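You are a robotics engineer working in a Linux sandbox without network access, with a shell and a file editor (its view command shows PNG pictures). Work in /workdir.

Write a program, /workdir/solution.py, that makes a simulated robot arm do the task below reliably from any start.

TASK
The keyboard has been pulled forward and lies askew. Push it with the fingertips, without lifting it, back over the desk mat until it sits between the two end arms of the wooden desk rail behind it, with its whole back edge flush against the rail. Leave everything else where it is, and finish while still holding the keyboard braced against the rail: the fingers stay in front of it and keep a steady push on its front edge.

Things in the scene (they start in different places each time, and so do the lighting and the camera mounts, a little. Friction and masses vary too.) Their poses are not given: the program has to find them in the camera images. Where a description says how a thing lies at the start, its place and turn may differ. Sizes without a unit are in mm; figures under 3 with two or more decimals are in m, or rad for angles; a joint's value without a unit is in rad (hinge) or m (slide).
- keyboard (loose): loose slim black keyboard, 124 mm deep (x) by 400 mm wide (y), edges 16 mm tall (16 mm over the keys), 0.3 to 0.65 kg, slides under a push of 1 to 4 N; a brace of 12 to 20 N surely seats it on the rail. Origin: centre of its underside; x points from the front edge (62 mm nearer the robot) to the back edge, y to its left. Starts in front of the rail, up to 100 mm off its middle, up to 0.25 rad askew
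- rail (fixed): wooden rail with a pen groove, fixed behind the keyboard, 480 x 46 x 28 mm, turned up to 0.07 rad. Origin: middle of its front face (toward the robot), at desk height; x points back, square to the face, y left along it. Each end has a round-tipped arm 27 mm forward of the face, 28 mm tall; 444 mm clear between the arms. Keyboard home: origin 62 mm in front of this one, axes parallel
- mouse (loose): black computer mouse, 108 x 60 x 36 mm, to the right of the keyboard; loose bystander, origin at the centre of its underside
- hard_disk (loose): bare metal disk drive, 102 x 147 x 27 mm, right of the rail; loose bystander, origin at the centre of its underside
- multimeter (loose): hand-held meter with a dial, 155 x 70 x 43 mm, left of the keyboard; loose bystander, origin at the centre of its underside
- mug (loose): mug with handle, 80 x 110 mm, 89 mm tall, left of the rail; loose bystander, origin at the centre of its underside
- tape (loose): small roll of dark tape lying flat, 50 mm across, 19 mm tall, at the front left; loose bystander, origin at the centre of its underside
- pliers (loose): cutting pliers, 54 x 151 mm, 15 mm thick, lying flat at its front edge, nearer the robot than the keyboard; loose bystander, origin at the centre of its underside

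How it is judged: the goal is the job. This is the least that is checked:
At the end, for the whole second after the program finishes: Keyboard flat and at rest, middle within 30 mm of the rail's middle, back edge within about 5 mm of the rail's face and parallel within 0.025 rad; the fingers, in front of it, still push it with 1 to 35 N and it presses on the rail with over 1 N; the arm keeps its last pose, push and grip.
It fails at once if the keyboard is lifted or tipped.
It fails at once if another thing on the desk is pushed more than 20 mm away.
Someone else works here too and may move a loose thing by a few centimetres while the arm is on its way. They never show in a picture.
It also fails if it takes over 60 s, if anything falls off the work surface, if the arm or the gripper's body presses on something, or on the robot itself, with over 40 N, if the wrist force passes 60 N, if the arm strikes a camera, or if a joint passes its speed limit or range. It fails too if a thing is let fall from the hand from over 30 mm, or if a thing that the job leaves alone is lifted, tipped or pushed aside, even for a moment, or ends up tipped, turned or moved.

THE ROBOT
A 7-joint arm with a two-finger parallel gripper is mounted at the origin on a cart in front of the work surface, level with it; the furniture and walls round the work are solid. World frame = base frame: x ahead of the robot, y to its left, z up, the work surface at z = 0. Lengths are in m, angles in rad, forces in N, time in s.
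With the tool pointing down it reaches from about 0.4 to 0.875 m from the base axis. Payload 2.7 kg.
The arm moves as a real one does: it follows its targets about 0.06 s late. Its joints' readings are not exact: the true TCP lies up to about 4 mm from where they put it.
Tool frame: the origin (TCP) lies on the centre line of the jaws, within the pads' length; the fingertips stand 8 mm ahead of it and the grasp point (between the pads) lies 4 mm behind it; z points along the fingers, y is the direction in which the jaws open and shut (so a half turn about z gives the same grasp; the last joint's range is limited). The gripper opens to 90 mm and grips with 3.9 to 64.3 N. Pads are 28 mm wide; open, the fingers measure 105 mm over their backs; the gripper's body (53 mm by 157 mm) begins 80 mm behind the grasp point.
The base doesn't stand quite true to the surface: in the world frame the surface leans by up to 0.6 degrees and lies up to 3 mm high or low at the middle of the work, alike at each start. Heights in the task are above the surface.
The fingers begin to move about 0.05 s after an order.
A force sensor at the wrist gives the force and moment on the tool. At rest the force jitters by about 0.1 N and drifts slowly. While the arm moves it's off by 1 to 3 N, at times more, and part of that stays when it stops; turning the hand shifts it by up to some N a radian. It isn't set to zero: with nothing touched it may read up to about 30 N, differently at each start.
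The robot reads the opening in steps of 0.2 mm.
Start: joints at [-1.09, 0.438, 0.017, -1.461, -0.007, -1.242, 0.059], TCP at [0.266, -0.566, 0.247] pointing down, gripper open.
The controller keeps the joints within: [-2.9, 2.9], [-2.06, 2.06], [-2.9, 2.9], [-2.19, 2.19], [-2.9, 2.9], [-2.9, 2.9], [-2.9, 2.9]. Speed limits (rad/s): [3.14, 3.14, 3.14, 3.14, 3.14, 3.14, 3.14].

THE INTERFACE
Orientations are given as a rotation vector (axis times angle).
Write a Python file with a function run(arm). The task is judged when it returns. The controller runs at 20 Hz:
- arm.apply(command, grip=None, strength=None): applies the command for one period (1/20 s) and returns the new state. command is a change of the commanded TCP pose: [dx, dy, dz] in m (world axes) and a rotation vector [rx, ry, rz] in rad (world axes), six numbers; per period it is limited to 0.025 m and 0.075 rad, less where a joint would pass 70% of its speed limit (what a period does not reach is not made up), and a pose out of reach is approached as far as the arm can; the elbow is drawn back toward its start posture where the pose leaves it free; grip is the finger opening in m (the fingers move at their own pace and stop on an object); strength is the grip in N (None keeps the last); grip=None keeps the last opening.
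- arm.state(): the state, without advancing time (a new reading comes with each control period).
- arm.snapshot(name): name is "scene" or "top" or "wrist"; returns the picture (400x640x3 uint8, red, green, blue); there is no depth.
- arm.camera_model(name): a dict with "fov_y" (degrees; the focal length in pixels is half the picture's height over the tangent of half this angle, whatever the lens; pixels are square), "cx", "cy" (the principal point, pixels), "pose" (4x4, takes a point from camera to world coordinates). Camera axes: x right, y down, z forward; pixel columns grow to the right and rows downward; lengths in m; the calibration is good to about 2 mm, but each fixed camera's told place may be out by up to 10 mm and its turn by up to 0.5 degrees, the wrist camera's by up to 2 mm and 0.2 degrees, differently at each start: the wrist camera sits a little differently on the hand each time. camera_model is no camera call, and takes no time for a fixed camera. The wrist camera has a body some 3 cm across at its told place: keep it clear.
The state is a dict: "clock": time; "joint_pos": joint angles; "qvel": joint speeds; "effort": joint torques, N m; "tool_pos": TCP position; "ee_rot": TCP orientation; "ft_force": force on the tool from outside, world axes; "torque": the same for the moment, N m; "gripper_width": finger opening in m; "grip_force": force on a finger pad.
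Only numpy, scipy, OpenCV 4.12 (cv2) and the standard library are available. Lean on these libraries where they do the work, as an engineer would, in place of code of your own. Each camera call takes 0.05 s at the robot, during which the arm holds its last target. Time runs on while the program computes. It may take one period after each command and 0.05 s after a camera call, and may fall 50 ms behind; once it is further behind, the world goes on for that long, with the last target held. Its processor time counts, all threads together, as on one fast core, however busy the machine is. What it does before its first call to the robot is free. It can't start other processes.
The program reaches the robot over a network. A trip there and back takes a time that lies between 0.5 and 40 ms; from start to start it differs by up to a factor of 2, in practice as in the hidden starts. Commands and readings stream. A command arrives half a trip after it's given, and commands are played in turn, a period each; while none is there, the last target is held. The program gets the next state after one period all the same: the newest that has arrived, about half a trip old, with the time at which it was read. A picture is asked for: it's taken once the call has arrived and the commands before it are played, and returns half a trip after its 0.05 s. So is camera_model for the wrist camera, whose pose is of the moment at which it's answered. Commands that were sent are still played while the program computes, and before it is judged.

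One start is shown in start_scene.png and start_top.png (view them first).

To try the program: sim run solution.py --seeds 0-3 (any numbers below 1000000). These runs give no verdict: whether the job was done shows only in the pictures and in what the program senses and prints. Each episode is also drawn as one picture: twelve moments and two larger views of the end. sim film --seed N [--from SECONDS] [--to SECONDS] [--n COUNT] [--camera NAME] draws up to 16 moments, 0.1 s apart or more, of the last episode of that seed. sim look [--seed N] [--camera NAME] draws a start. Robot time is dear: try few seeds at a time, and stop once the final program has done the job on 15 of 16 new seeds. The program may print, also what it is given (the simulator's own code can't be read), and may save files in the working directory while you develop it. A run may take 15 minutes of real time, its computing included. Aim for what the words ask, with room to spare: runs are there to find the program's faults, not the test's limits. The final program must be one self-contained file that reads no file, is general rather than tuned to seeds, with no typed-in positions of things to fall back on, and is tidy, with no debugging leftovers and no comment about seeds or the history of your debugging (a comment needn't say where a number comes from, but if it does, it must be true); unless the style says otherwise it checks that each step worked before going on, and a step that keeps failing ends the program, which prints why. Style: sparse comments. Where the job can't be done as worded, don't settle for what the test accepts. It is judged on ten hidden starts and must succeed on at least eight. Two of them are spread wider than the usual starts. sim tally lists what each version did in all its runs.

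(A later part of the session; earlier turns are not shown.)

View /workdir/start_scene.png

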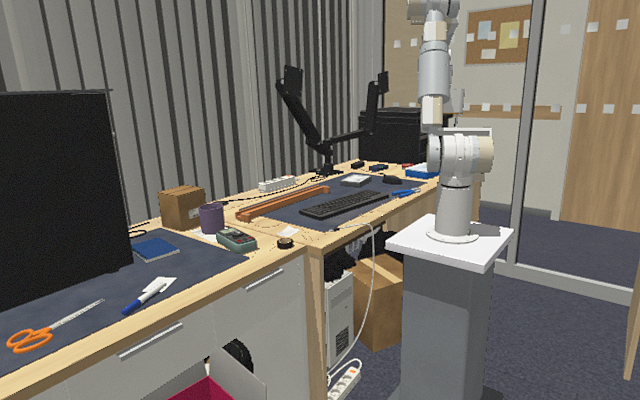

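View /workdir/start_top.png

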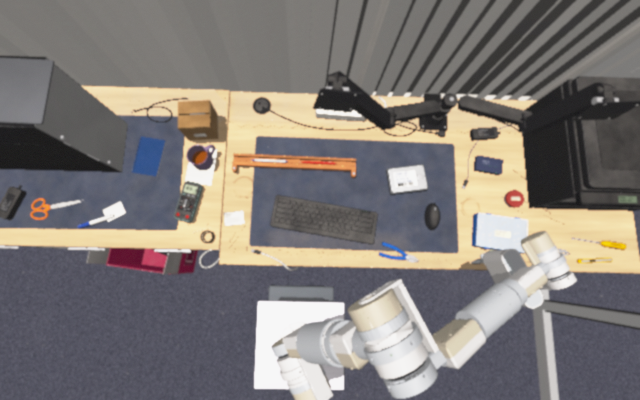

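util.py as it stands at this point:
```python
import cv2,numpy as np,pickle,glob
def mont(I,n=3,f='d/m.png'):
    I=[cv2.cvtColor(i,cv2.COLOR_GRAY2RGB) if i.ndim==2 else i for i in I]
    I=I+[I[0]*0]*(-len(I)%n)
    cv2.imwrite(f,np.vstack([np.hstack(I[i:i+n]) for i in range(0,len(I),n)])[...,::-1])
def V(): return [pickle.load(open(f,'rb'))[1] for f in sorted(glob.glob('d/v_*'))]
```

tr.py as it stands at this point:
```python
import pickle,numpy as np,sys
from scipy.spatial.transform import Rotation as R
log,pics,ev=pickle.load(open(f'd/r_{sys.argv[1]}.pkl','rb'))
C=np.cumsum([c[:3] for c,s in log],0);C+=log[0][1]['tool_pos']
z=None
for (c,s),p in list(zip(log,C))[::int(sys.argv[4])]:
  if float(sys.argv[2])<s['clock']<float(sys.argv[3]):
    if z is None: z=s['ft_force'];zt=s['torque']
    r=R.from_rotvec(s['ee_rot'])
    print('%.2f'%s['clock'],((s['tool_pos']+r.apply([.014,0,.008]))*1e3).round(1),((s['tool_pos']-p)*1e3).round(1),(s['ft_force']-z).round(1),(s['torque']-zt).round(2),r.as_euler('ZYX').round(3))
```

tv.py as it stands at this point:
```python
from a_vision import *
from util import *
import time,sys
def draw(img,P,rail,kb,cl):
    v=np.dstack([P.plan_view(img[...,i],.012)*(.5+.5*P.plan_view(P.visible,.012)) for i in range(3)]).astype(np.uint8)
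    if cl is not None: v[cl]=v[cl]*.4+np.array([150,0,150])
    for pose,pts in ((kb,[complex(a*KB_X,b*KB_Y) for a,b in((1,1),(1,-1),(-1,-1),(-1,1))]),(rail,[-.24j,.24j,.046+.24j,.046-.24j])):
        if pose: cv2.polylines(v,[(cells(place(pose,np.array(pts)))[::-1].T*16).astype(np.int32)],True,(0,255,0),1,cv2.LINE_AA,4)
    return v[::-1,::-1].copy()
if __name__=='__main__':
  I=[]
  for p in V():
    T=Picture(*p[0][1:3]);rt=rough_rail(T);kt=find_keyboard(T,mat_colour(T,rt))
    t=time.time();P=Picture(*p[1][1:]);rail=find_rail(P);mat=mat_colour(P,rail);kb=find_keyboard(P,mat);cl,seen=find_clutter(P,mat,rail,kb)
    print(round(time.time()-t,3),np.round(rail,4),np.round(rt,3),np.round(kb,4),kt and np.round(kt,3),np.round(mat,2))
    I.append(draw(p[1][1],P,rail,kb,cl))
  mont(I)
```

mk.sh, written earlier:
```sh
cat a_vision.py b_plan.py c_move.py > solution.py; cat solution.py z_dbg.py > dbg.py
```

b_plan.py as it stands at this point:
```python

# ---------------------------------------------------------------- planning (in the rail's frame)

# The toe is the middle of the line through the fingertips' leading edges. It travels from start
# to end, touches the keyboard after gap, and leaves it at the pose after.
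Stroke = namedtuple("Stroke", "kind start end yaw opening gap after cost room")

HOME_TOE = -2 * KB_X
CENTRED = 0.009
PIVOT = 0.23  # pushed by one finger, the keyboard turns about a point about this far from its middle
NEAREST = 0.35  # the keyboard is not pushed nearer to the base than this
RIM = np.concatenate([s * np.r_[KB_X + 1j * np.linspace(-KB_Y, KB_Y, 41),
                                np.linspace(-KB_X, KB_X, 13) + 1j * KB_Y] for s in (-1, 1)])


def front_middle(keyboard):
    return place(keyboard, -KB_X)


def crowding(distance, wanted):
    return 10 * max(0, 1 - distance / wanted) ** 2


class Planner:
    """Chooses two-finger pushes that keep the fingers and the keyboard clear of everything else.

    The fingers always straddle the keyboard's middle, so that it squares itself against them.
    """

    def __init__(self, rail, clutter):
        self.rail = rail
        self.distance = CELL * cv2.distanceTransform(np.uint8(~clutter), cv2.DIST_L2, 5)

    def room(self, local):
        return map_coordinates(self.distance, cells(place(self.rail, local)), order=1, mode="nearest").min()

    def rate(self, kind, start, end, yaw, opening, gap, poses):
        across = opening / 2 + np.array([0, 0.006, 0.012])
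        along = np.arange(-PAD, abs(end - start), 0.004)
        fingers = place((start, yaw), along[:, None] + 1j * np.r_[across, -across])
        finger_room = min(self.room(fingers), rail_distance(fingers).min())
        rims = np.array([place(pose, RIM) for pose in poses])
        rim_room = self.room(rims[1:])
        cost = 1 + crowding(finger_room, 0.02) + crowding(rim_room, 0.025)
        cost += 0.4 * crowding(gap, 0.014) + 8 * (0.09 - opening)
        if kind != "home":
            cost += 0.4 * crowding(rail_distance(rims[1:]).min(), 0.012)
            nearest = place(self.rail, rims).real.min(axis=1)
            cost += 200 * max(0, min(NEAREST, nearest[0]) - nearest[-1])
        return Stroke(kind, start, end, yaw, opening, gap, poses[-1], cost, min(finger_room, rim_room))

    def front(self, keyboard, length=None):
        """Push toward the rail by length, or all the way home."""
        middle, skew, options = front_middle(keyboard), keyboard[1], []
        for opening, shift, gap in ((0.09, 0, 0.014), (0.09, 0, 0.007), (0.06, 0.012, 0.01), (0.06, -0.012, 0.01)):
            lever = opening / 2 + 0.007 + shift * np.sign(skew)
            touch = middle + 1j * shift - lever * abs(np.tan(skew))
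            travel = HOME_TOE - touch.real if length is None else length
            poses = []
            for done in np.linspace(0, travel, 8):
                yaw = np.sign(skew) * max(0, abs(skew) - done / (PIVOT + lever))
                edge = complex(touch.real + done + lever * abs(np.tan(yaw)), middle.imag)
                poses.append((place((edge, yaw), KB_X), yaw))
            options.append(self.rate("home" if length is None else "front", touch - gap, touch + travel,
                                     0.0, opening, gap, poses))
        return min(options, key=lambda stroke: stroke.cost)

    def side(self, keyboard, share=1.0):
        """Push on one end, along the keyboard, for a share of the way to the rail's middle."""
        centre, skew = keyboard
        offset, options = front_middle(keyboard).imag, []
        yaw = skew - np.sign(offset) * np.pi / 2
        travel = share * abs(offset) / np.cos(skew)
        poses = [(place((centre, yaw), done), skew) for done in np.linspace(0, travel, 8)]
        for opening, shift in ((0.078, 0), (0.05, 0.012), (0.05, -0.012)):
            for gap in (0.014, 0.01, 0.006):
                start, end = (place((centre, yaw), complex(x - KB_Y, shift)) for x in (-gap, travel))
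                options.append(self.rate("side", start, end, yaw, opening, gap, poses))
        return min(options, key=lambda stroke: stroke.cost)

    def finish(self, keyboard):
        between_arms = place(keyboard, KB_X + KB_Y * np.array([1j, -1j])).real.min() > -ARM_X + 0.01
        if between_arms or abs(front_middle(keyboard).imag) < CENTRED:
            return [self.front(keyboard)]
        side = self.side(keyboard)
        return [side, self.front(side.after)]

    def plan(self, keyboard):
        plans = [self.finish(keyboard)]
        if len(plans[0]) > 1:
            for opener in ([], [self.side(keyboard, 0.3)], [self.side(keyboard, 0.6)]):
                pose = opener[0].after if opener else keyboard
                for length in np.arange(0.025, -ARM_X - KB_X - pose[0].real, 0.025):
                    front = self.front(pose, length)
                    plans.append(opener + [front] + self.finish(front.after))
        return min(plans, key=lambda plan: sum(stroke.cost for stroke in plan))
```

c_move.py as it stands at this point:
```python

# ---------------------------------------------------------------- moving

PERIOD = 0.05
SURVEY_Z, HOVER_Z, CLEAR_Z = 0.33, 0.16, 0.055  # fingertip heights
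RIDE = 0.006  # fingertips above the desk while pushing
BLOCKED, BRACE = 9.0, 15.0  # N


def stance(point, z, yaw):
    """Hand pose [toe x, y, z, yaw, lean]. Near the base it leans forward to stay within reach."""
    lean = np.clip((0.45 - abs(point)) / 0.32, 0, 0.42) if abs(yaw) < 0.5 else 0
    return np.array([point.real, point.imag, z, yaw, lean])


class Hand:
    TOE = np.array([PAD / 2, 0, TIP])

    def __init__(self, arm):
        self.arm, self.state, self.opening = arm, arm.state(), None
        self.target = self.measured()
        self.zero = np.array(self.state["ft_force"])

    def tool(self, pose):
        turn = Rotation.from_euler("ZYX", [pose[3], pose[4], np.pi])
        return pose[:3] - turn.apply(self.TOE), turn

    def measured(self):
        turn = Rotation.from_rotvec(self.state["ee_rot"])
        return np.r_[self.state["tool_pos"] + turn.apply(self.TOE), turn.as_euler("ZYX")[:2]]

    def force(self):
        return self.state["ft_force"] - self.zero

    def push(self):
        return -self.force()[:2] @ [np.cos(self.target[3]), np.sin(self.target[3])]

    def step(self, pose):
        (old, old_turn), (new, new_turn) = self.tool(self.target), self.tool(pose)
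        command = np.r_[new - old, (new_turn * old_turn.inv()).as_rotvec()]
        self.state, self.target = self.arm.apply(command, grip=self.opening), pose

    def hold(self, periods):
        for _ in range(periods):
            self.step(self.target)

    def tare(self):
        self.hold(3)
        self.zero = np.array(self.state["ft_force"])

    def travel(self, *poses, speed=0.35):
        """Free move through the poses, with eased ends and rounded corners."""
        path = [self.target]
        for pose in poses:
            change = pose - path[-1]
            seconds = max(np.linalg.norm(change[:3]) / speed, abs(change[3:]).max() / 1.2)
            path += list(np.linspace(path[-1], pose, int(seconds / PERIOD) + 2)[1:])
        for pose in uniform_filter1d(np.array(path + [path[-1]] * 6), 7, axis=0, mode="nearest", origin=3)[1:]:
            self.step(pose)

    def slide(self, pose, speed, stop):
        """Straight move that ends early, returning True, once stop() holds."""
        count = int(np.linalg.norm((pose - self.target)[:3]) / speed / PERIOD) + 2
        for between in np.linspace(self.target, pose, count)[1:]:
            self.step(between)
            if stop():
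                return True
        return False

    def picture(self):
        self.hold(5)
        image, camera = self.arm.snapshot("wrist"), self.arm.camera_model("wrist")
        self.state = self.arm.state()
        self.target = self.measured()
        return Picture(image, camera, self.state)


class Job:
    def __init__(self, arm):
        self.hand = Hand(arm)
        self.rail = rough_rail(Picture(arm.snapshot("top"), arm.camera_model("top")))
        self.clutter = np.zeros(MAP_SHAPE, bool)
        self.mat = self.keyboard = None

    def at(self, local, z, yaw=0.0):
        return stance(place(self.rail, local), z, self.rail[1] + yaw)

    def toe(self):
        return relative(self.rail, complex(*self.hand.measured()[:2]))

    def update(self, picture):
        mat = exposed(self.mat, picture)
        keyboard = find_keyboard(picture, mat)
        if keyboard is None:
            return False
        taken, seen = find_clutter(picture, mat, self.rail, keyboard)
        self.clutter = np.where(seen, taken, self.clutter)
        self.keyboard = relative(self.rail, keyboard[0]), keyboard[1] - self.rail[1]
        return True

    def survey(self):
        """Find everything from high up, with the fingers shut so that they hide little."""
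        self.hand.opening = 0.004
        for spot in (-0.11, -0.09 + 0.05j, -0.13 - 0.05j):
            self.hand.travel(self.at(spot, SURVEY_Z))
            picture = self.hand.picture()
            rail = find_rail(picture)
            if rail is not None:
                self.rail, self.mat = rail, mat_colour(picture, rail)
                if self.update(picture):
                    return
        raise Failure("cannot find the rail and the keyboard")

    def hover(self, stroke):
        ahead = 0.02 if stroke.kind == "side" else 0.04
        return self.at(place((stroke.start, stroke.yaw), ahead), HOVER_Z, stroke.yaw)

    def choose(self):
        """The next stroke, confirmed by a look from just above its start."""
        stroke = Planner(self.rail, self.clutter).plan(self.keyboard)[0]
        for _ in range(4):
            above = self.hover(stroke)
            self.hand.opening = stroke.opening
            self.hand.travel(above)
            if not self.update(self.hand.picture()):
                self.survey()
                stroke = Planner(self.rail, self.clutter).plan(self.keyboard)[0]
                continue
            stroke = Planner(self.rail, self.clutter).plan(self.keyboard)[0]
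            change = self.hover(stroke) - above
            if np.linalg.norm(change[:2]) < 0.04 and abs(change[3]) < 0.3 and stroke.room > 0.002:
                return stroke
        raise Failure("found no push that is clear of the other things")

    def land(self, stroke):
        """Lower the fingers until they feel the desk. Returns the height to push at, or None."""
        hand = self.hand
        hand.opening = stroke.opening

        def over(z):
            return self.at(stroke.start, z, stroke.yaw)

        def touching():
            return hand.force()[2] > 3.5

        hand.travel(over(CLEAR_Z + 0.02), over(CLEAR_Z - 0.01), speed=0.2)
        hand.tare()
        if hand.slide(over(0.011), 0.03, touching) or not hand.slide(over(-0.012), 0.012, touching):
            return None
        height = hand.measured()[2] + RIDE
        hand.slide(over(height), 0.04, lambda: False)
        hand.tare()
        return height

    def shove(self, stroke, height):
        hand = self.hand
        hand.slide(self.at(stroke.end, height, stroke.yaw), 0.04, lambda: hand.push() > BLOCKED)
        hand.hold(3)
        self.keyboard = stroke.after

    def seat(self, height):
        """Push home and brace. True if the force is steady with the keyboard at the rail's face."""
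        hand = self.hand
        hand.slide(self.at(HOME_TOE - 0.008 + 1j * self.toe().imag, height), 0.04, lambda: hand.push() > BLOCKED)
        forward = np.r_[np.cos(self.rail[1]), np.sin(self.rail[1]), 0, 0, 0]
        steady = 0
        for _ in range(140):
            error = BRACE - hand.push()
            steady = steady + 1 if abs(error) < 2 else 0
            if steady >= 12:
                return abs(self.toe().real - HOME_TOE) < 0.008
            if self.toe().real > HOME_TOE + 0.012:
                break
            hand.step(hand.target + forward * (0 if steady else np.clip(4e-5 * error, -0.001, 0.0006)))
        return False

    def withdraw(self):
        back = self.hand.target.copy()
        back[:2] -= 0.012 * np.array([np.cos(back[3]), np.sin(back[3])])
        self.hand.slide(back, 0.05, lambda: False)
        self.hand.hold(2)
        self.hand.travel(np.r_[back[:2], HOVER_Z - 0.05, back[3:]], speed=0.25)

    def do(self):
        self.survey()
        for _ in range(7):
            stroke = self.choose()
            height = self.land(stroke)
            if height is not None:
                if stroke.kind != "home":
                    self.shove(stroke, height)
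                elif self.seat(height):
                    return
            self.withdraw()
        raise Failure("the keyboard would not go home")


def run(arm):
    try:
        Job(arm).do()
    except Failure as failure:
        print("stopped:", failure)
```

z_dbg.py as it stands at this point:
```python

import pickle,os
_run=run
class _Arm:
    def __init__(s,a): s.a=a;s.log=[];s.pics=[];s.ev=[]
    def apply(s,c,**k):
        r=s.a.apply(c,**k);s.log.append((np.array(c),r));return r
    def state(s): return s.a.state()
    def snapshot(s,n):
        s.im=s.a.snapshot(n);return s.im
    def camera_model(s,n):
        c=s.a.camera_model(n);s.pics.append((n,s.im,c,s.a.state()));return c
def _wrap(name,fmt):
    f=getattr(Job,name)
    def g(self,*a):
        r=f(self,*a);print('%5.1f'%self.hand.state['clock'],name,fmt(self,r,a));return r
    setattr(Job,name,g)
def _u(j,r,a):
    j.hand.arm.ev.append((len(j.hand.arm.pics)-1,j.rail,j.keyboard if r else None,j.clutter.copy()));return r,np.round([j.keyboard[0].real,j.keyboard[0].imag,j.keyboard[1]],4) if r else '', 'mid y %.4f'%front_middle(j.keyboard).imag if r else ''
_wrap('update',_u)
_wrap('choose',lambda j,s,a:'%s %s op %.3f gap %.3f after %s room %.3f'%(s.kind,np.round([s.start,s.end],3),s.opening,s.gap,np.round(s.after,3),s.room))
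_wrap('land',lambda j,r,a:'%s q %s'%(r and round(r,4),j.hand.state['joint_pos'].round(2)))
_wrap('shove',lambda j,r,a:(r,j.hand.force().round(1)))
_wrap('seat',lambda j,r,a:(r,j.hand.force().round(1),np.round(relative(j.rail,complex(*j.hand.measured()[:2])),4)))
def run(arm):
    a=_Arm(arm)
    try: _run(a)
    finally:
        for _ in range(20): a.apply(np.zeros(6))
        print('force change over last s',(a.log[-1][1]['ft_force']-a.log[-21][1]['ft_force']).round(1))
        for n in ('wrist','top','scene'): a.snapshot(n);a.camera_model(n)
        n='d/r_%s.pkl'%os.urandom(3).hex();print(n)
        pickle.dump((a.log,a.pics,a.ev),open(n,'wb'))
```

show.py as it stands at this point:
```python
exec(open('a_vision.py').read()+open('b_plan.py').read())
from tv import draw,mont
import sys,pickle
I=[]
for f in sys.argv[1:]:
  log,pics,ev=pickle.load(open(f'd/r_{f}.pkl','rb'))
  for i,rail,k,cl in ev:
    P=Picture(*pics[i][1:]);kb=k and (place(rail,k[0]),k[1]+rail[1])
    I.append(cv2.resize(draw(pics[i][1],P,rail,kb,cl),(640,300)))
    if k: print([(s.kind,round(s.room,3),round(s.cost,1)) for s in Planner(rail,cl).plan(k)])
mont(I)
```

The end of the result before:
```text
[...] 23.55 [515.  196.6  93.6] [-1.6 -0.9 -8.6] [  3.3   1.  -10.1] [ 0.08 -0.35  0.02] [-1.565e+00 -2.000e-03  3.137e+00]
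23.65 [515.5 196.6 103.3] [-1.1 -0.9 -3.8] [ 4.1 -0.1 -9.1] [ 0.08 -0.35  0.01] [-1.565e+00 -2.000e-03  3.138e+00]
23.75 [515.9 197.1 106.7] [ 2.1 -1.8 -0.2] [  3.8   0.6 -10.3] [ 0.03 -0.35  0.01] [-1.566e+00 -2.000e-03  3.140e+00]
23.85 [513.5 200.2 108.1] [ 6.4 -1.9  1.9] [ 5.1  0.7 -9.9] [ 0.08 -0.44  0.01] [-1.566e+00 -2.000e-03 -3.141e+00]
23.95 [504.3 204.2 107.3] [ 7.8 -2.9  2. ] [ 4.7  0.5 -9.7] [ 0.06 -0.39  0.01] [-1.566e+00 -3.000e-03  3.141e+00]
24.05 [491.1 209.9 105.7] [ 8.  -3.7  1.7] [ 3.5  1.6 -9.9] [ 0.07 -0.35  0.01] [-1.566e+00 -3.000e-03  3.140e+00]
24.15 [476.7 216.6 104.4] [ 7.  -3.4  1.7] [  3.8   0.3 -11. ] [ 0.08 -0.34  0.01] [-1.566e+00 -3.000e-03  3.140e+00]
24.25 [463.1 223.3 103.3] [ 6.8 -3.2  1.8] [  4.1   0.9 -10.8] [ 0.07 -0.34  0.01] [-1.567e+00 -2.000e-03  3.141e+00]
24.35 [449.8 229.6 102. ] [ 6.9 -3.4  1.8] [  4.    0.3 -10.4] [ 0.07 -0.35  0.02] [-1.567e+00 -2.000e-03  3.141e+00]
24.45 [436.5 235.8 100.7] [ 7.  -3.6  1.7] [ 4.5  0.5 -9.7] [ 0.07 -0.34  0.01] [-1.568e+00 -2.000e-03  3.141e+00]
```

```bash
cd /workdir; python3 - <<'E'
s=open('b_plan.py').read()
s=s.replace("CENTRED = 0.009","CENTRED = 0.012")
s=s.replace('''            poses = []
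''','''            steer = np.clip(-middle.imag / max(travel, 0.01), -0.08, 0.08) if length is None else 0
            poses = []
''').replace("abs(np.tan(yaw)), middle.imag)","abs(np.tan(yaw)), middle.imag + steer * done)")
s=s.replace('''            options.append(self.rate("home" if length is None else "front", touch - gap, touch + travel,
                                     0.0, opening, gap, poses))''','''            end = touch + travel * complex(1, steer)
            options.append(self.rate(kind, touch - gap, end, 0.0, opening, gap, poses))''')
s=s.replace('''keyboard[1], []
        for opening, shift, gap in''','''keyboard[1], []
        kind = "home" if length is None else "front"
        for opening, shift, gap in''')
s=s.replace('"kind start end yaw opening gap after cost room"','"kind start end yaw opening after cost room"').replace("yaw, opening, gap, poses[-1]","yaw, opening, poses[-1]")
s=s.replace("# to end, touches the keyboard after gap, and leaves it at the pose after.","# to end and should leave the keyboard at the pose after; room is the least clearance on the way.")
open('b_plan.py','w').write(s)
s=open('c_move.py').read()
s=s.replace("RIDE = 0.006  # fingertips above the desk while pushing","RIDE = 0.0075  # fingertips above the desk while pushing: over the mat's edge, below the keyboard's top")
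s=s.replace("9.0, 15.0","9.0, 14.0")
s=s.replace('''        self.target = self.measured()
        return Picture''','''        if np.any(abs(self.measured() - self.target) > [0.007, 0.007, 0.007, 0.03, 0.03]):
            self.target = self.measured()  # the controller dropped part of a move
        return Picture''')
s=s.replace("def slide(self, pose, speed, stop):","def slide(self, pose, speed, stop=lambda: False):").replace(", lambda: False)",")")
a=s.index("        height = hand.measured()[2] + RIDE");b=s.index("    def withdraw")
s=s[:a]+'''        desk = hand.measured()[2]
        # The joints stick on a small reversal, so rise well clear and come down again.
        hand.slide(over(desk + RIDE + 0.014), 0.1)
        hand.hold(2)
        hand.slide(over(desk + RIDE), 0.04)
        hand.tare()
        return desk + RIDE if abs(hand.measured()[2] - desk - RIDE) < 0.004 else None

    def shove(self, stroke, height):
        """True if the stroke ran to its end."""
        hand = self.hand
        blocked = hand.slide(self.at(stroke.end, height, stroke.yaw), PUSH_SPEED, lambda: hand.push() > BLOCKED)
        hand.hold(3)
        self.keyboard = stroke.after
        return not blocked

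    def seat(self, stroke, height):
        """Push home and brace. True if the push is steady with the keyboard at the rail's face."""
        hand = self.hand
        if stroke.start.real < HOME_TOE - 0.008:
            hand.slide(self.at(stroke.end - 0.008, height), PUSH_SPEED, lambda: hand.push() > BLOCKED)
        forward = np.r_[np.cos(self.rail[1]), np.sin(self.rail[1]), 0, 0, 0]
        braced = 0
        for _ in range(200):
            error, short = BRACE - hand.push(), HOME_TOE - self.toe().real
            braced = braced + 1 if abs(error) < 3 else 0
            if short < -0.012 or (braced > 10 and short > 0.008):
                return False
            if braced > 70 or (braced > 10 and hand.state["clock"] > 57):
                return abs(short) < 0.008
            hand.step(hand.target + forward * np.clip(4e-5 * error, -0.001, 0.0006))
        return False

'''+s[b:]
s=s.replace("BLOCKED, BRACE","PUSH_SPEED = 0.04\nBLOCKED, BRACE",1)
a=s.index("    def do(");b=s.index("def run(")
s=s[:a]+'''    def do(self):
        self.survey()
        faults = []
        while len(faults) < 3:
            stroke = self.choose()
            if self.hand.state["clock"] > 51:
                raise Failure("no time left for another push")
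            height = self.land(stroke)
            if height is None:
                faults.append("the fingers did not get down to pushing height")
            elif stroke.kind != "home":
                if not self.shove(stroke, height):
                    faults.append(f"a {stroke.kind} push was blocked")
            elif self.seat(stroke, height):
                return
            else:
                faults.append("the keyboard did not seat on the rail")
            self.withdraw()
        raise Failure("; ".join(faults))


'''+s[b:]
open('c_move.py','w').write(s)
s=open('z_dbg.py').read()
s=s.replace("op %.3f gap %.3f","op %.3f").replace("s.opening,s.gap,","s.opening,").replace("'%s q %s'%(r and round(r,4),","'%s at %.4f q %s'%(r and round(r,4),j.hand.measured()[2],")
s=s.replace("(r,j.hand.force().round(1))","(r,j.hand.force().round(1),j.hand.measured()[2].round(4))").replace("[:2])),4)))","[:2])),4),j.hand.measured()[2].round(4)))")
open('z_dbg.py','w').write(s)
E
sh mk.sh; sim run dbg.py --seeds 24,16,20,28 | tee d/out; python3 show.py $(grep -o 'r_[0-9a-f]*' d/out | cut -c3-)
```

View /workdir/d/m.png

```text
seed 24: ran (39.77 s, 0.35 s of it while the program computed)
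  peaks (forces smoothed over 0.04 s; joint_speed as a share of its limit): {'wrist_N': 21.74, 'joint_speed': 0.48}; upsets: ['keyboard was moved 35 mm at 3.0 s']
  printed:
      2.3 update (True, array([-0.2078,  0.1618, -0.1484]), 'mid y 0.1710')
      3.9 update (True, array([-0.2386,  0.1479, -0.1447]), 'mid y 0.1568')
      3.9 choose front [-0.321+0.157j -0.182+0.157j] op 0.090 after [-0.12+0.157j -0.  +0.j   ] room 0.044
      8.3 land 0.0067 at 0.0079 q [ 0.28  0.48 -0.03 -2.15  0.14 -0.9   0.14]
     12.0 shove (True, array([-0.4,  0. ,  0.5]), np.float64(0.0087))
     15.0 update (True, array([-0.1165,  0.156 ,  0.0021]), 'mid y 0.1559')
     15.0 choose side [-0.117+0.37j -0.117+0.2j ] op 0.078 after [-0.116+0.j  0.002+0.j] room 0.039
     19.3 land 0.0072 at 0.0101 q [ 0.63  0.66 -0.06 -1.72  0.05 -0.76  2.12]
     23.7 shove (True, array([-0.1,  0.6, -0.2]), np.float64(0.0082))
     26.7 update (True, array([-1.156e-01,  1.000e-04,  5.600e-03]), 'mid y -0.0002')
     26.7 choose home [-0.192-0.j -0.124-0.j] op 0.090 after [-0.062-0.j  0.   +0.j] room 0.051
     31.0 land 0.0066 at 0.0084 q [-0.03  0.45 -0.09 -2.14  0.07 -0.55 -0.17]
     37.3 seat (np.True_, array([-14.2,   2.9,  15.6]), np.complex128(-0.1276+0.0006j), np.float64(0.0069))
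    force change over last s [-0.1  0.1  0.7]
    d/r_dff799.pkl
seed 16: ran (32.02 s, 0.23 s of it while the program computed)
  peaks (forces smoothed over 0.04 s; joint_speed as a share of its limit): {'wrist_N': 30.25, 'joint_speed': 0.5}; upsets: ['keyboard was moved 20 mm at 3.3 s']
  printed:
      2.4 update (True, array([-0.1844, -0.0984,  0.1582]), 'mid y -0.1081')
      4.6 update (True, array([-0.1606, -0.1053,  0.1464]), 'mid y -0.1144')
      4.6 choose side [-0.142-0.311j -0.16 -0.191j] op 0.050 after [-0.178+0.009j  0.146+0.j   ] room 0.006
      9.1 land 0.0047 at 0.0077 q [-0.6   0.7   0.04 -1.64 -0.03 -0.8  -2.24]
     12.3 shove (True, array([ 0. , -1. ,  1.5]), np.float64(0.0056))
     15.4 update (True, array([-0.18  ,  0.0123,  0.1473]), 'mid y 0.0032')
     15.4 choose home [-0.263+0.003j -0.124+0.j   ] op 0.090 after [-0.062+0.j  0.   +0.j] room 0.064
     19.8 land 0.006 at 0.0082 q [ 0.18  0.5  -0.24 -2.11  0.17 -0.7  -0.16]
     29.5 seat (np.True_, array([-13.8,   0.8,  14.6]), np.complex128(-0.1241-0.0007j), np.float64(0.0036))
    force change over last s [ 0.4 -0.3 -0.2]
    d/r_a55c09.pkl
seed 20: ran (24.35 s, 0.23 s of it while the program computed)
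  peaks (forces smoothed over 0.04 s; joint_speed as a share of its limit): {'wrist_N': 26.39, 'joint_speed': 0.45}; upsets: ['keyboard was moved 26 mm at 3.4 s']
  printed:
      2.4 update (True, array([-0.1286, -0.0054,  0.1751]), 'mid y -0.0162')
      4.7 update (True, array([-0.1483,  0.0075,  0.1722]), 'mid y -0.0031')
      6.8 update (True, array([-0.1498,  0.0103,  0.1751]), 'mid y -0.0005')
      6.8 choose home [-0.234-0.001j -0.124+0.j   ] op 0.090 after [-0.062+0.j  0.   +0.j] room 0.098
     11.2 land 0.0065 at 0.0085 q [ 0.08  0.46 -0.11 -2.14  0.08 -0.6  -0.09]
     21.9 seat (np.True_, array([-14.8,   1.4,  16.1]), np.complex128(-0.1251-0.0005j), np.float64(0.0066))
    force change over last s [-0.6  0.2  0.8]
    d/r_63c1b3.pkl
seed 28: ran (34.03 s, 0.27 s of it while the program computed)
  peaks (forces smoothed over 0.04 s; joint_speed as a share of its limit): {'wrist_N': 28.38, 'joint_speed': 0.53}
  printed:
      2.8 update (True, array([-0.1378, -0.1665,  0.2341]), 'mid y -0.1809')
      5.0 update (True, array([-0.1395, -0.169 ,  0.2252]), 'mid y -0.1829')
      5.0 choose side [-0.092-0.378j -0.137-0.181j] op 0.078 after [-0.181+0.014j  0.225+0.j   ] room 0.041
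      9.4 land 0.0056 at 0.0083 q [-0.51  0.73  0.06 -1.56 -0.05 -0.84 -2.16]
     14.6 shove (True, array([ 0.4, -0.9,  0.5]), np.float64(0.0065))
     17.8 update (True, array([-0.1803,  0.0182,  0.23  ]), 'mid y 0.0040')
     17.8 choose home [-0.267+0.004j -0.124+0.j   ] op 0.090 after [-0.062+0.j  0.   +0.j] room 0.061
     22.1 land 0.0073 at 0.0098 q [ 0.44  0.48 -0.23 -2.11  0.2  -0.62  0.13]
     31.6 seat (np.True_, array([-13.7,   1.6,  12.6]), np.complex128(-0.1275-0.0003j), np.float64(0.0046))
    force change over last s [ 0.1 -0.6 -0.3]
    d/r_cd5ade.pkl
seed 16 drawn, picture: /workdir/pics/film_18_16.png
seed 20 drawn, picture: /workdir/pics/film_18_20.png
seed 24 drawn, picture: /workdir/pics/film_18_24.png
seed 28 drawn, picture: /workdir/pics/film_18_28.png
4 run
[('front', np.float32(0.034), 1.0), ('side', np.float64(0.037), 1.1), ('home', np.float32(0.052), 1.0)]
[('front', np.float32(0.044), 1.0), ('side', np.float32(0.039), 1.1), ('home', np.float32(0.047), 1.0)]
[('side', np.float64(0.039), 1.1), ('home', np.float32(0.051), 1.0)]
[('home', np.float32(0.051), 1.0)]
[('side', np.float32(0.009), np.float32(5.7)), ('home', np.float32(0.045), 1.0)]
[('side', np.float32(0.006), np.float32(7.6)), ('home', np.float32(0.066), 1.0)]
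[('home', np.float32(0.064), 1.0)]
[('side', np.float64(0.035), 1.3), ('home', np.float32(0.113), 1.0)]
[('home', np.float32(0.102), 1.0)]
[('home', np.float32(0.098), 1.0)]
[('side', np.float64(0.04), 1.1), ('home', np.float32(0.061), 1.0)]
[('side', np.float32(0.041), 1.1), ('home', np.float32(0.061), 1.0)]
[('home', np.float32(0.061), 1.0)]
```

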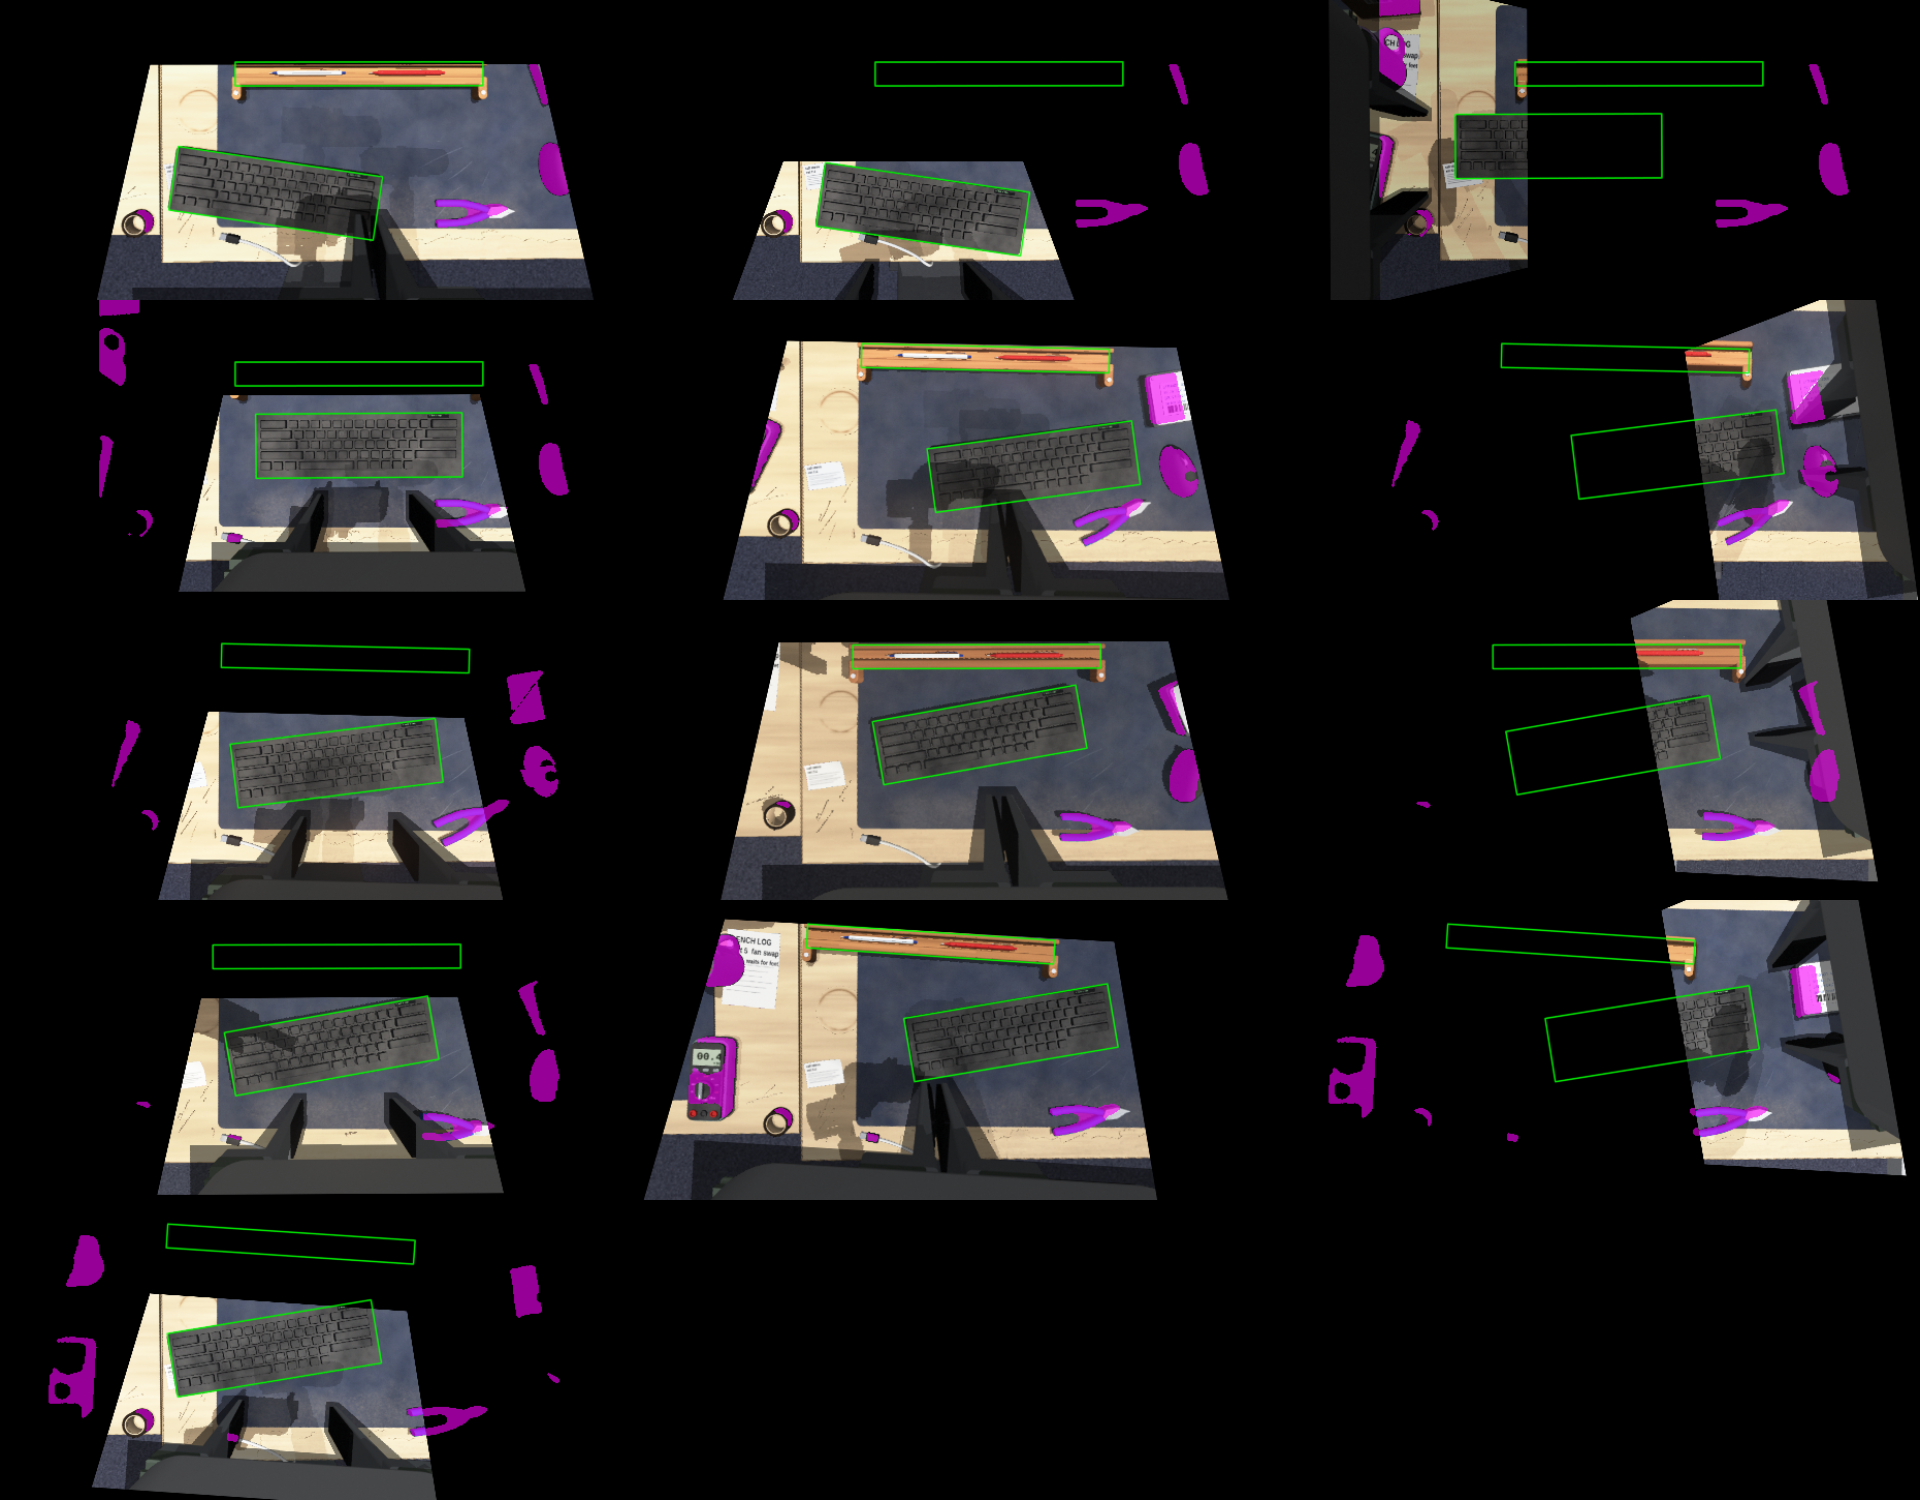

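```bash
cd /workdir; cat > ver.py <<'E'
exec(open('a_vision.py').read())
from util import mont
import sys,pickle
I=[]
for f in sys.argv[1:]:
    log,pics,ev=pickle.load(open(f'd/r_{f}.pkl','rb'))
    a,b=pics[0][1],pics[-2][1]
    T=Picture(*pics[-2][1:3]);T0=Picture(*pics[0][1:3]);r=find_rail(T0) or rough_rail(T0);k=find_keyboard(T,mat_colour(T0,r))
    F=np.array([s['ft_force'] for c,s in log]);F-=F[0];i=np.linalg.norm(F,axis=1).argmax()
    print(f,k and (np.round(relative(r,k[0])+.062,4),round(k[1]-r[1],3)),'peak',log[i][1]['clock'],F[i].round(1),'end',log[-1][1]['clock'])
    g=lambda x:cv2.cvtColor(x,cv2.COLOR_RGB2GRAY)
    up=lambda x:cv2.resize(x[125:285,160:480],None,fx=1.5,fy=1.5,interpolation=cv2.INTER_CUBIC)
    I+=[up(b),up(np.dstack([g(a),g(b),g(b)]))]
mont(I,4,'d/n.png')
E
python3 ver.py $(grep -o 'r_[0-9a-f]*' d/out | cut -c3-); python3 tr.py a55c09 22.8 30.5 3; cat > t3.py <<'E'
from tv import *
I=[]
for p in V():
    P=Picture(*p[1][1:]);rail=find_rail(P);mat=mat_colour(P,rail)
    g=P.plan_view(P.grey/mat.grey,.012);v=np.dstack([P.plan_view(p[1][1][...,i],.012) for i in range(3)]).astype(np.uint8)
    w=v.copy();w[g<.7]=(0,0,255);w[g<.55]=(0,255,0);w[g<.4]=(255,0,0)
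    I+=[cv2.resize(x[50:120,430:520],None,fx=4,fy=4,interpolation=0) for x in (v,w)]
mont(I,4)
E
python3 t3.py
```

View /workdir/d/n.png

View /workdir/d/m.png

```text
dff799 (np.complex128(-0.0039+0.0071j), np.float64(-0.001)) peak 38.225 [-14.4   3.2  16.6] end 38.275
a55c09 (np.complex128(-0.0017+0.0011j), np.float64(-0.012)) peak 25.9917 [-19.7   2.4  24. ] end 30.5417
63c1b3 (np.complex128(-0.0055+0.0024j), np.float64(-0.007)) peak 18.3083 [-18.1   1.8  20.2] end 22.8583
cd5ade (np.complex128(-0.0053-0.0025j), np.float64(-0.001)) peak 28.0 [-19.6   0.4  21.6] end 32.55
22.89 [521.5 -46.5   6.9] [-1.9 -0.3  0.9] [0. 0. 0.] [0. 0. 0.] [-0.023  0.01  -3.142]
23.04 [527.5 -46.8   6.9] [-1.9 -0.3  1. ] [-0.3  0.   0. ] [-0.02 -0.   -0.  ] [-2.200e-02  3.000e-03  3.142e+00]
23.19 [532.6 -47.1   7. ] [ 0.2 -0.4  0.9] [-0.2  0.4  0.2] [-0.03 -0.05 -0.01] [-2.200e-02 -3.000e-03  3.142e+00]
23.34 [534.  -47.2   6.9] [ 0.2 -0.5  0.9] [-0.4 -0.2  0.5] [-0.01  0.02  0.01] [-0.022 -0.004  3.141]
23.49 [535.9 -47.2   6.9] [ 0.6 -0.5  0.9] [-0.5 -0.2  0.1] [-0.04  0.   -0.  ] [-0.022 -0.005  3.141]
23.64 [537.5 -47.3   6.9] [ 0.7 -0.5  0.9] [-0.3 -0.2  0.2] [-0.06 -0.   -0.  ] [-0.022 -0.005  3.141]
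23.79 [538.4 -47.3   6.9] [ 0.1 -0.5  0.9] [-0.8  0.   0.7] [-0.07  0.03 -0.01] [-2.200e-02 -3.000e-03  3.141e+00]
23.94 [539.3 -47.3   6.9] [-0.5 -0.5  0.9] [-1.6 -0.1  1.5] [-0.04  0.24  0.07] [-2.200e-02 -2.000e-03  3.141e+00]
24.09 [539.4 -47.3   6.8] [-1.5 -0.5  0.8] [-4.7 -0.1  4.9] [0.09 0.88 0.17] [-2.200e-02  1.000e-03  3.142e+00]
24.24 [539.4 -47.3   6.7] [-2.3 -0.5  0.8] [-6.7  0.2  7.4] [0.17 1.24 0.19] [-2.200e-02  3.000e-03 -3.141e+00]
24.39 [539.4 -47.3   6.6] [-3.  -0.5  0.7] [-8.2  0.5  9.8] [0.28 1.54 0.22] [-0.022  0.005 -3.141]
24.54 [539.4 -47.3   6.5] [-3.5 -0.5  0.6] [-9.3  0.6 11. ] [0.33 1.73 0.23] [-0.022  0.006 -3.141]
24.69 [539.4 -47.3   6.3] [-3.8 -0.5  0.4] [-10.    0.8  11.4] [0.35 1.89 0.24] [-0.022  0.007 -3.141]
24.84 [539.4 -47.3   6.1] [-4.1 -0.5  0.2] [-11.    0.8  13.3] [0.42 2.09 0.25] [-0.022  0.008 -3.141]
24.99 [539.4 -47.4   5.8] [-4.3 -0.5  0. ] [-10.9   1.1  12.7] [0.39 2.09 0.25] [-0.022  0.009 -3.141]
25.14 [539.4 -47.4   5.7] [-4.4 -0.5 -0.2] [-11.8   1.   14. ] [0.42 2.24 0.26] [-0.022  0.01  -3.141]
25.29 [539.4 -47.4   5.5] [-4.5 -0.5 -0.3] [-12.7   1.1  14.2] [0.42 2.42 0.26] [-0.022  0.01  -3.141]
25.44 [539.4 -47.4   5.4] [-4.4 -0.5 -0.5] [-14.5   1.3  17.1] [0.51 2.79 0.27] [-0.022  0.011 -3.141]
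25.59 [539.4 -47.4   5.2] [-4.2 -0.5 -0.6] [-14.4   1.4  16.8] [0.5  2.79 0.27] [-0.022  0.012 -3.141]
25.74 [539.4 -47.4   5.1] [-3.9 -0.5 -0.7] [-15.5   1.4  17.6] [0.51 3.02 0.27] [-0.022  0.012 -3.141]
25.89 [539.4 -47.4   5. ] [-3.4 -0.6 -0.8] [-16.5   1.7  19.1] [0.58 3.23 0.28] [-0.022  0.013 -3.141]
26.04 [539.4 -47.4   4.8] [-2.8 -0.6 -1. ] [-14.5   1.3  17.3] [0.53 2.79 0.26] [-0.022  0.013 -3.142]
26.19 [539.3 -47.4   4.6] [-2.8 -0.6 -1.2] [-12.9   0.7  15.6] [0.41 2.49 0.24] [-0.022  0.014 -3.142]
26.34 [539.3 -47.4   4.4] [-2.8 -0.6 -1.4] [-12.2   1.   15.6] [0.41 2.41 0.24] [-0.022  0.014 -3.142]
26.49 [539.3 -47.4   4.2] [-2.8 -0.6 -1.5] [-12.4   0.9  15.1] [0.39 2.43 0.23] [-0.022  0.014  3.142]
26.64 [539.3 -47.4   4.1] [-2.9 -0.6 -1.7] [-11.7   0.8  14.1] [0.36 2.25 0.23] [-0.022  0.015  3.142]
26.79 [539.3 -47.4   3.9] [-3.  -0.6 -1.8] [-11.7   0.9  13.8] [0.34 2.25 0.23] [-0.022  0.015  3.142]
26.94 [539.3 -47.5   3.8] [-3.1 -0.6 -1.9] [-11.9   0.8  14.3] [0.35 2.32 0.23] [-0.022  0.015  3.142]
27.09 [539.3 -47.5   3.7] [-3.2 -0.6 -2.1] [-12.2   0.8  15.6] [0.41 2.38 0.24] [-0.022  0.015  3.142]
27.24 [539.3 -47.5   3.6] [-3.2 -0.6 -2.1] [-12.2   0.6  13.5] [0.35 2.38 0.24] [-0.022  0.016  3.142]
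27.39 [539.3 -47.5   3.7] [-3.3 -0.6 -2.1] [-11.9   0.7  12.9] [0.33 2.32 0.24] [-0.022  0.016  3.142]
27.54 [539.3 -47.5   3.6] [-3.4 -0.6 -2.1] [-12.1   0.5  13.4] [0.34 2.38 0.24] [-0.022  0.016  3.142]
27.69 [539.3 -47.5   3.6] [-3.4 -0.6 -2.1] [-12.4   0.5  13.4] [0.34 2.41 0.24] [-0.022  0.016  3.142]
27.84 [539.3 -47.5   3.6] [-3.5 -0.6 -2.1] [-12.3   0.5  13.5] [0.34 2.41 0.25] [-0.022  0.016  3.142]
27.99 [539.3 -47.5   3.6] [-3.5 -0.6 -2.1] [-12.5   0.7  13.6] [0.35 2.43 0.25] [-0.022  0.016 -3.142]
28.14 [539.3 -47.5   3.6] [-3.5 -0.6 -2.1] [-12.5   0.7  13.7] [0.35 2.44 0.25] [-0.022  0.016 -3.142]
28.29 [539.3 -47.5   3.6] [-3.6 -0.6 -2.1] [-12.6   0.7  13.6] [0.35 2.44 0.25] [-0.022  0.016 -3.142]
28.44 [539.3 -47.5   3.6] [-3.6 -0.6 -2.1] [-12.5   0.7  13.6] [0.34 2.43 0.25] [-0.022  0.016 -3.142]
28.59 [539.3 -47.5   3.6] [-3.6 -0.6 -2.1] [-12.3   0.7  13.5] [0.35 2.44 0.25] [-0.022  0.016 -3.142]
28.74 [539.3 -47.5   3.6] [-3.6 -0.6 -2.1] [-12.5   0.7  13.7] [0.36 2.44 0.25] [-0.022  0.016 -3.142]
28.89 [539.3 -47.5   3.6] [-3.6 -0.6 -2.1] [-12.5   0.8  13.5] [0.35 2.44 0.25] [-0.022  0.016 -3.142]
29.04 [539.3 -47.5   3.6] [-3.6 -0.6 -2.1] [-12.4   0.6  13.6] [0.34 2.44 0.24] [-0.022  0.016 -3.142]
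29.19 [539.3 -47.5   3.6] [-3.6 -0.6 -2.1] [-12.4   0.7  13.8] [0.35 2.42 0.24] [-0.022  0.016 -3.142]
29.34 [539.3 -47.5   3.6] [-3.7 -0.6 -2.1] [-12.5   0.6  13.6] [0.35 2.44 0.25] [-0.022  0.017 -3.142]
29.49 [539.3 -47.5   3.6] [-3.7 -0.6 -2.1] [-12.5   0.8  13.5] [0.35 2.44 0.25] [-0.022  0.017 -3.142]
29.64 [539.3 -47.4   3.6] [-3.7 -0.6 -2.1] [-12.4   0.7  13.7] [0.34 2.42 0.25] [-0.022  0.017 -3.142]
29.79 [539.3 -47.5   3.6] [-3.7 -0.6 -2.1] [-12.2   0.7  13.6] [0.35 2.41 0.25] [-0.022  0.017 -3.142]
29.94 [539.3 -47.5   3.6] [-3.7 -0.6 -2.1] [-12.3   0.7  13.4] [0.34 2.4  0.24] [-0.022  0.017 -3.142]
30.09 [539.3 -47.5   3.6] [-3.7 -0.6 -2.1] [-12.2   0.7  13.4] [0.34 2.38 0.25] [-0.022  0.017 -3.142]
30.24 [539.3 -47.4   3.6] [-3.7 -0.6 -2.1] [-12.2   0.6  13.3] [0.34 2.37 0.25] [-0.022  0.017 -3.142]
30.39 [539.3 -47.5   3.6] [-3.7 -0.6 -2.1] [-12.1   0.7  13.4] [0.33 2.36 0.24] [-0.022  0.017 -3.142]
```

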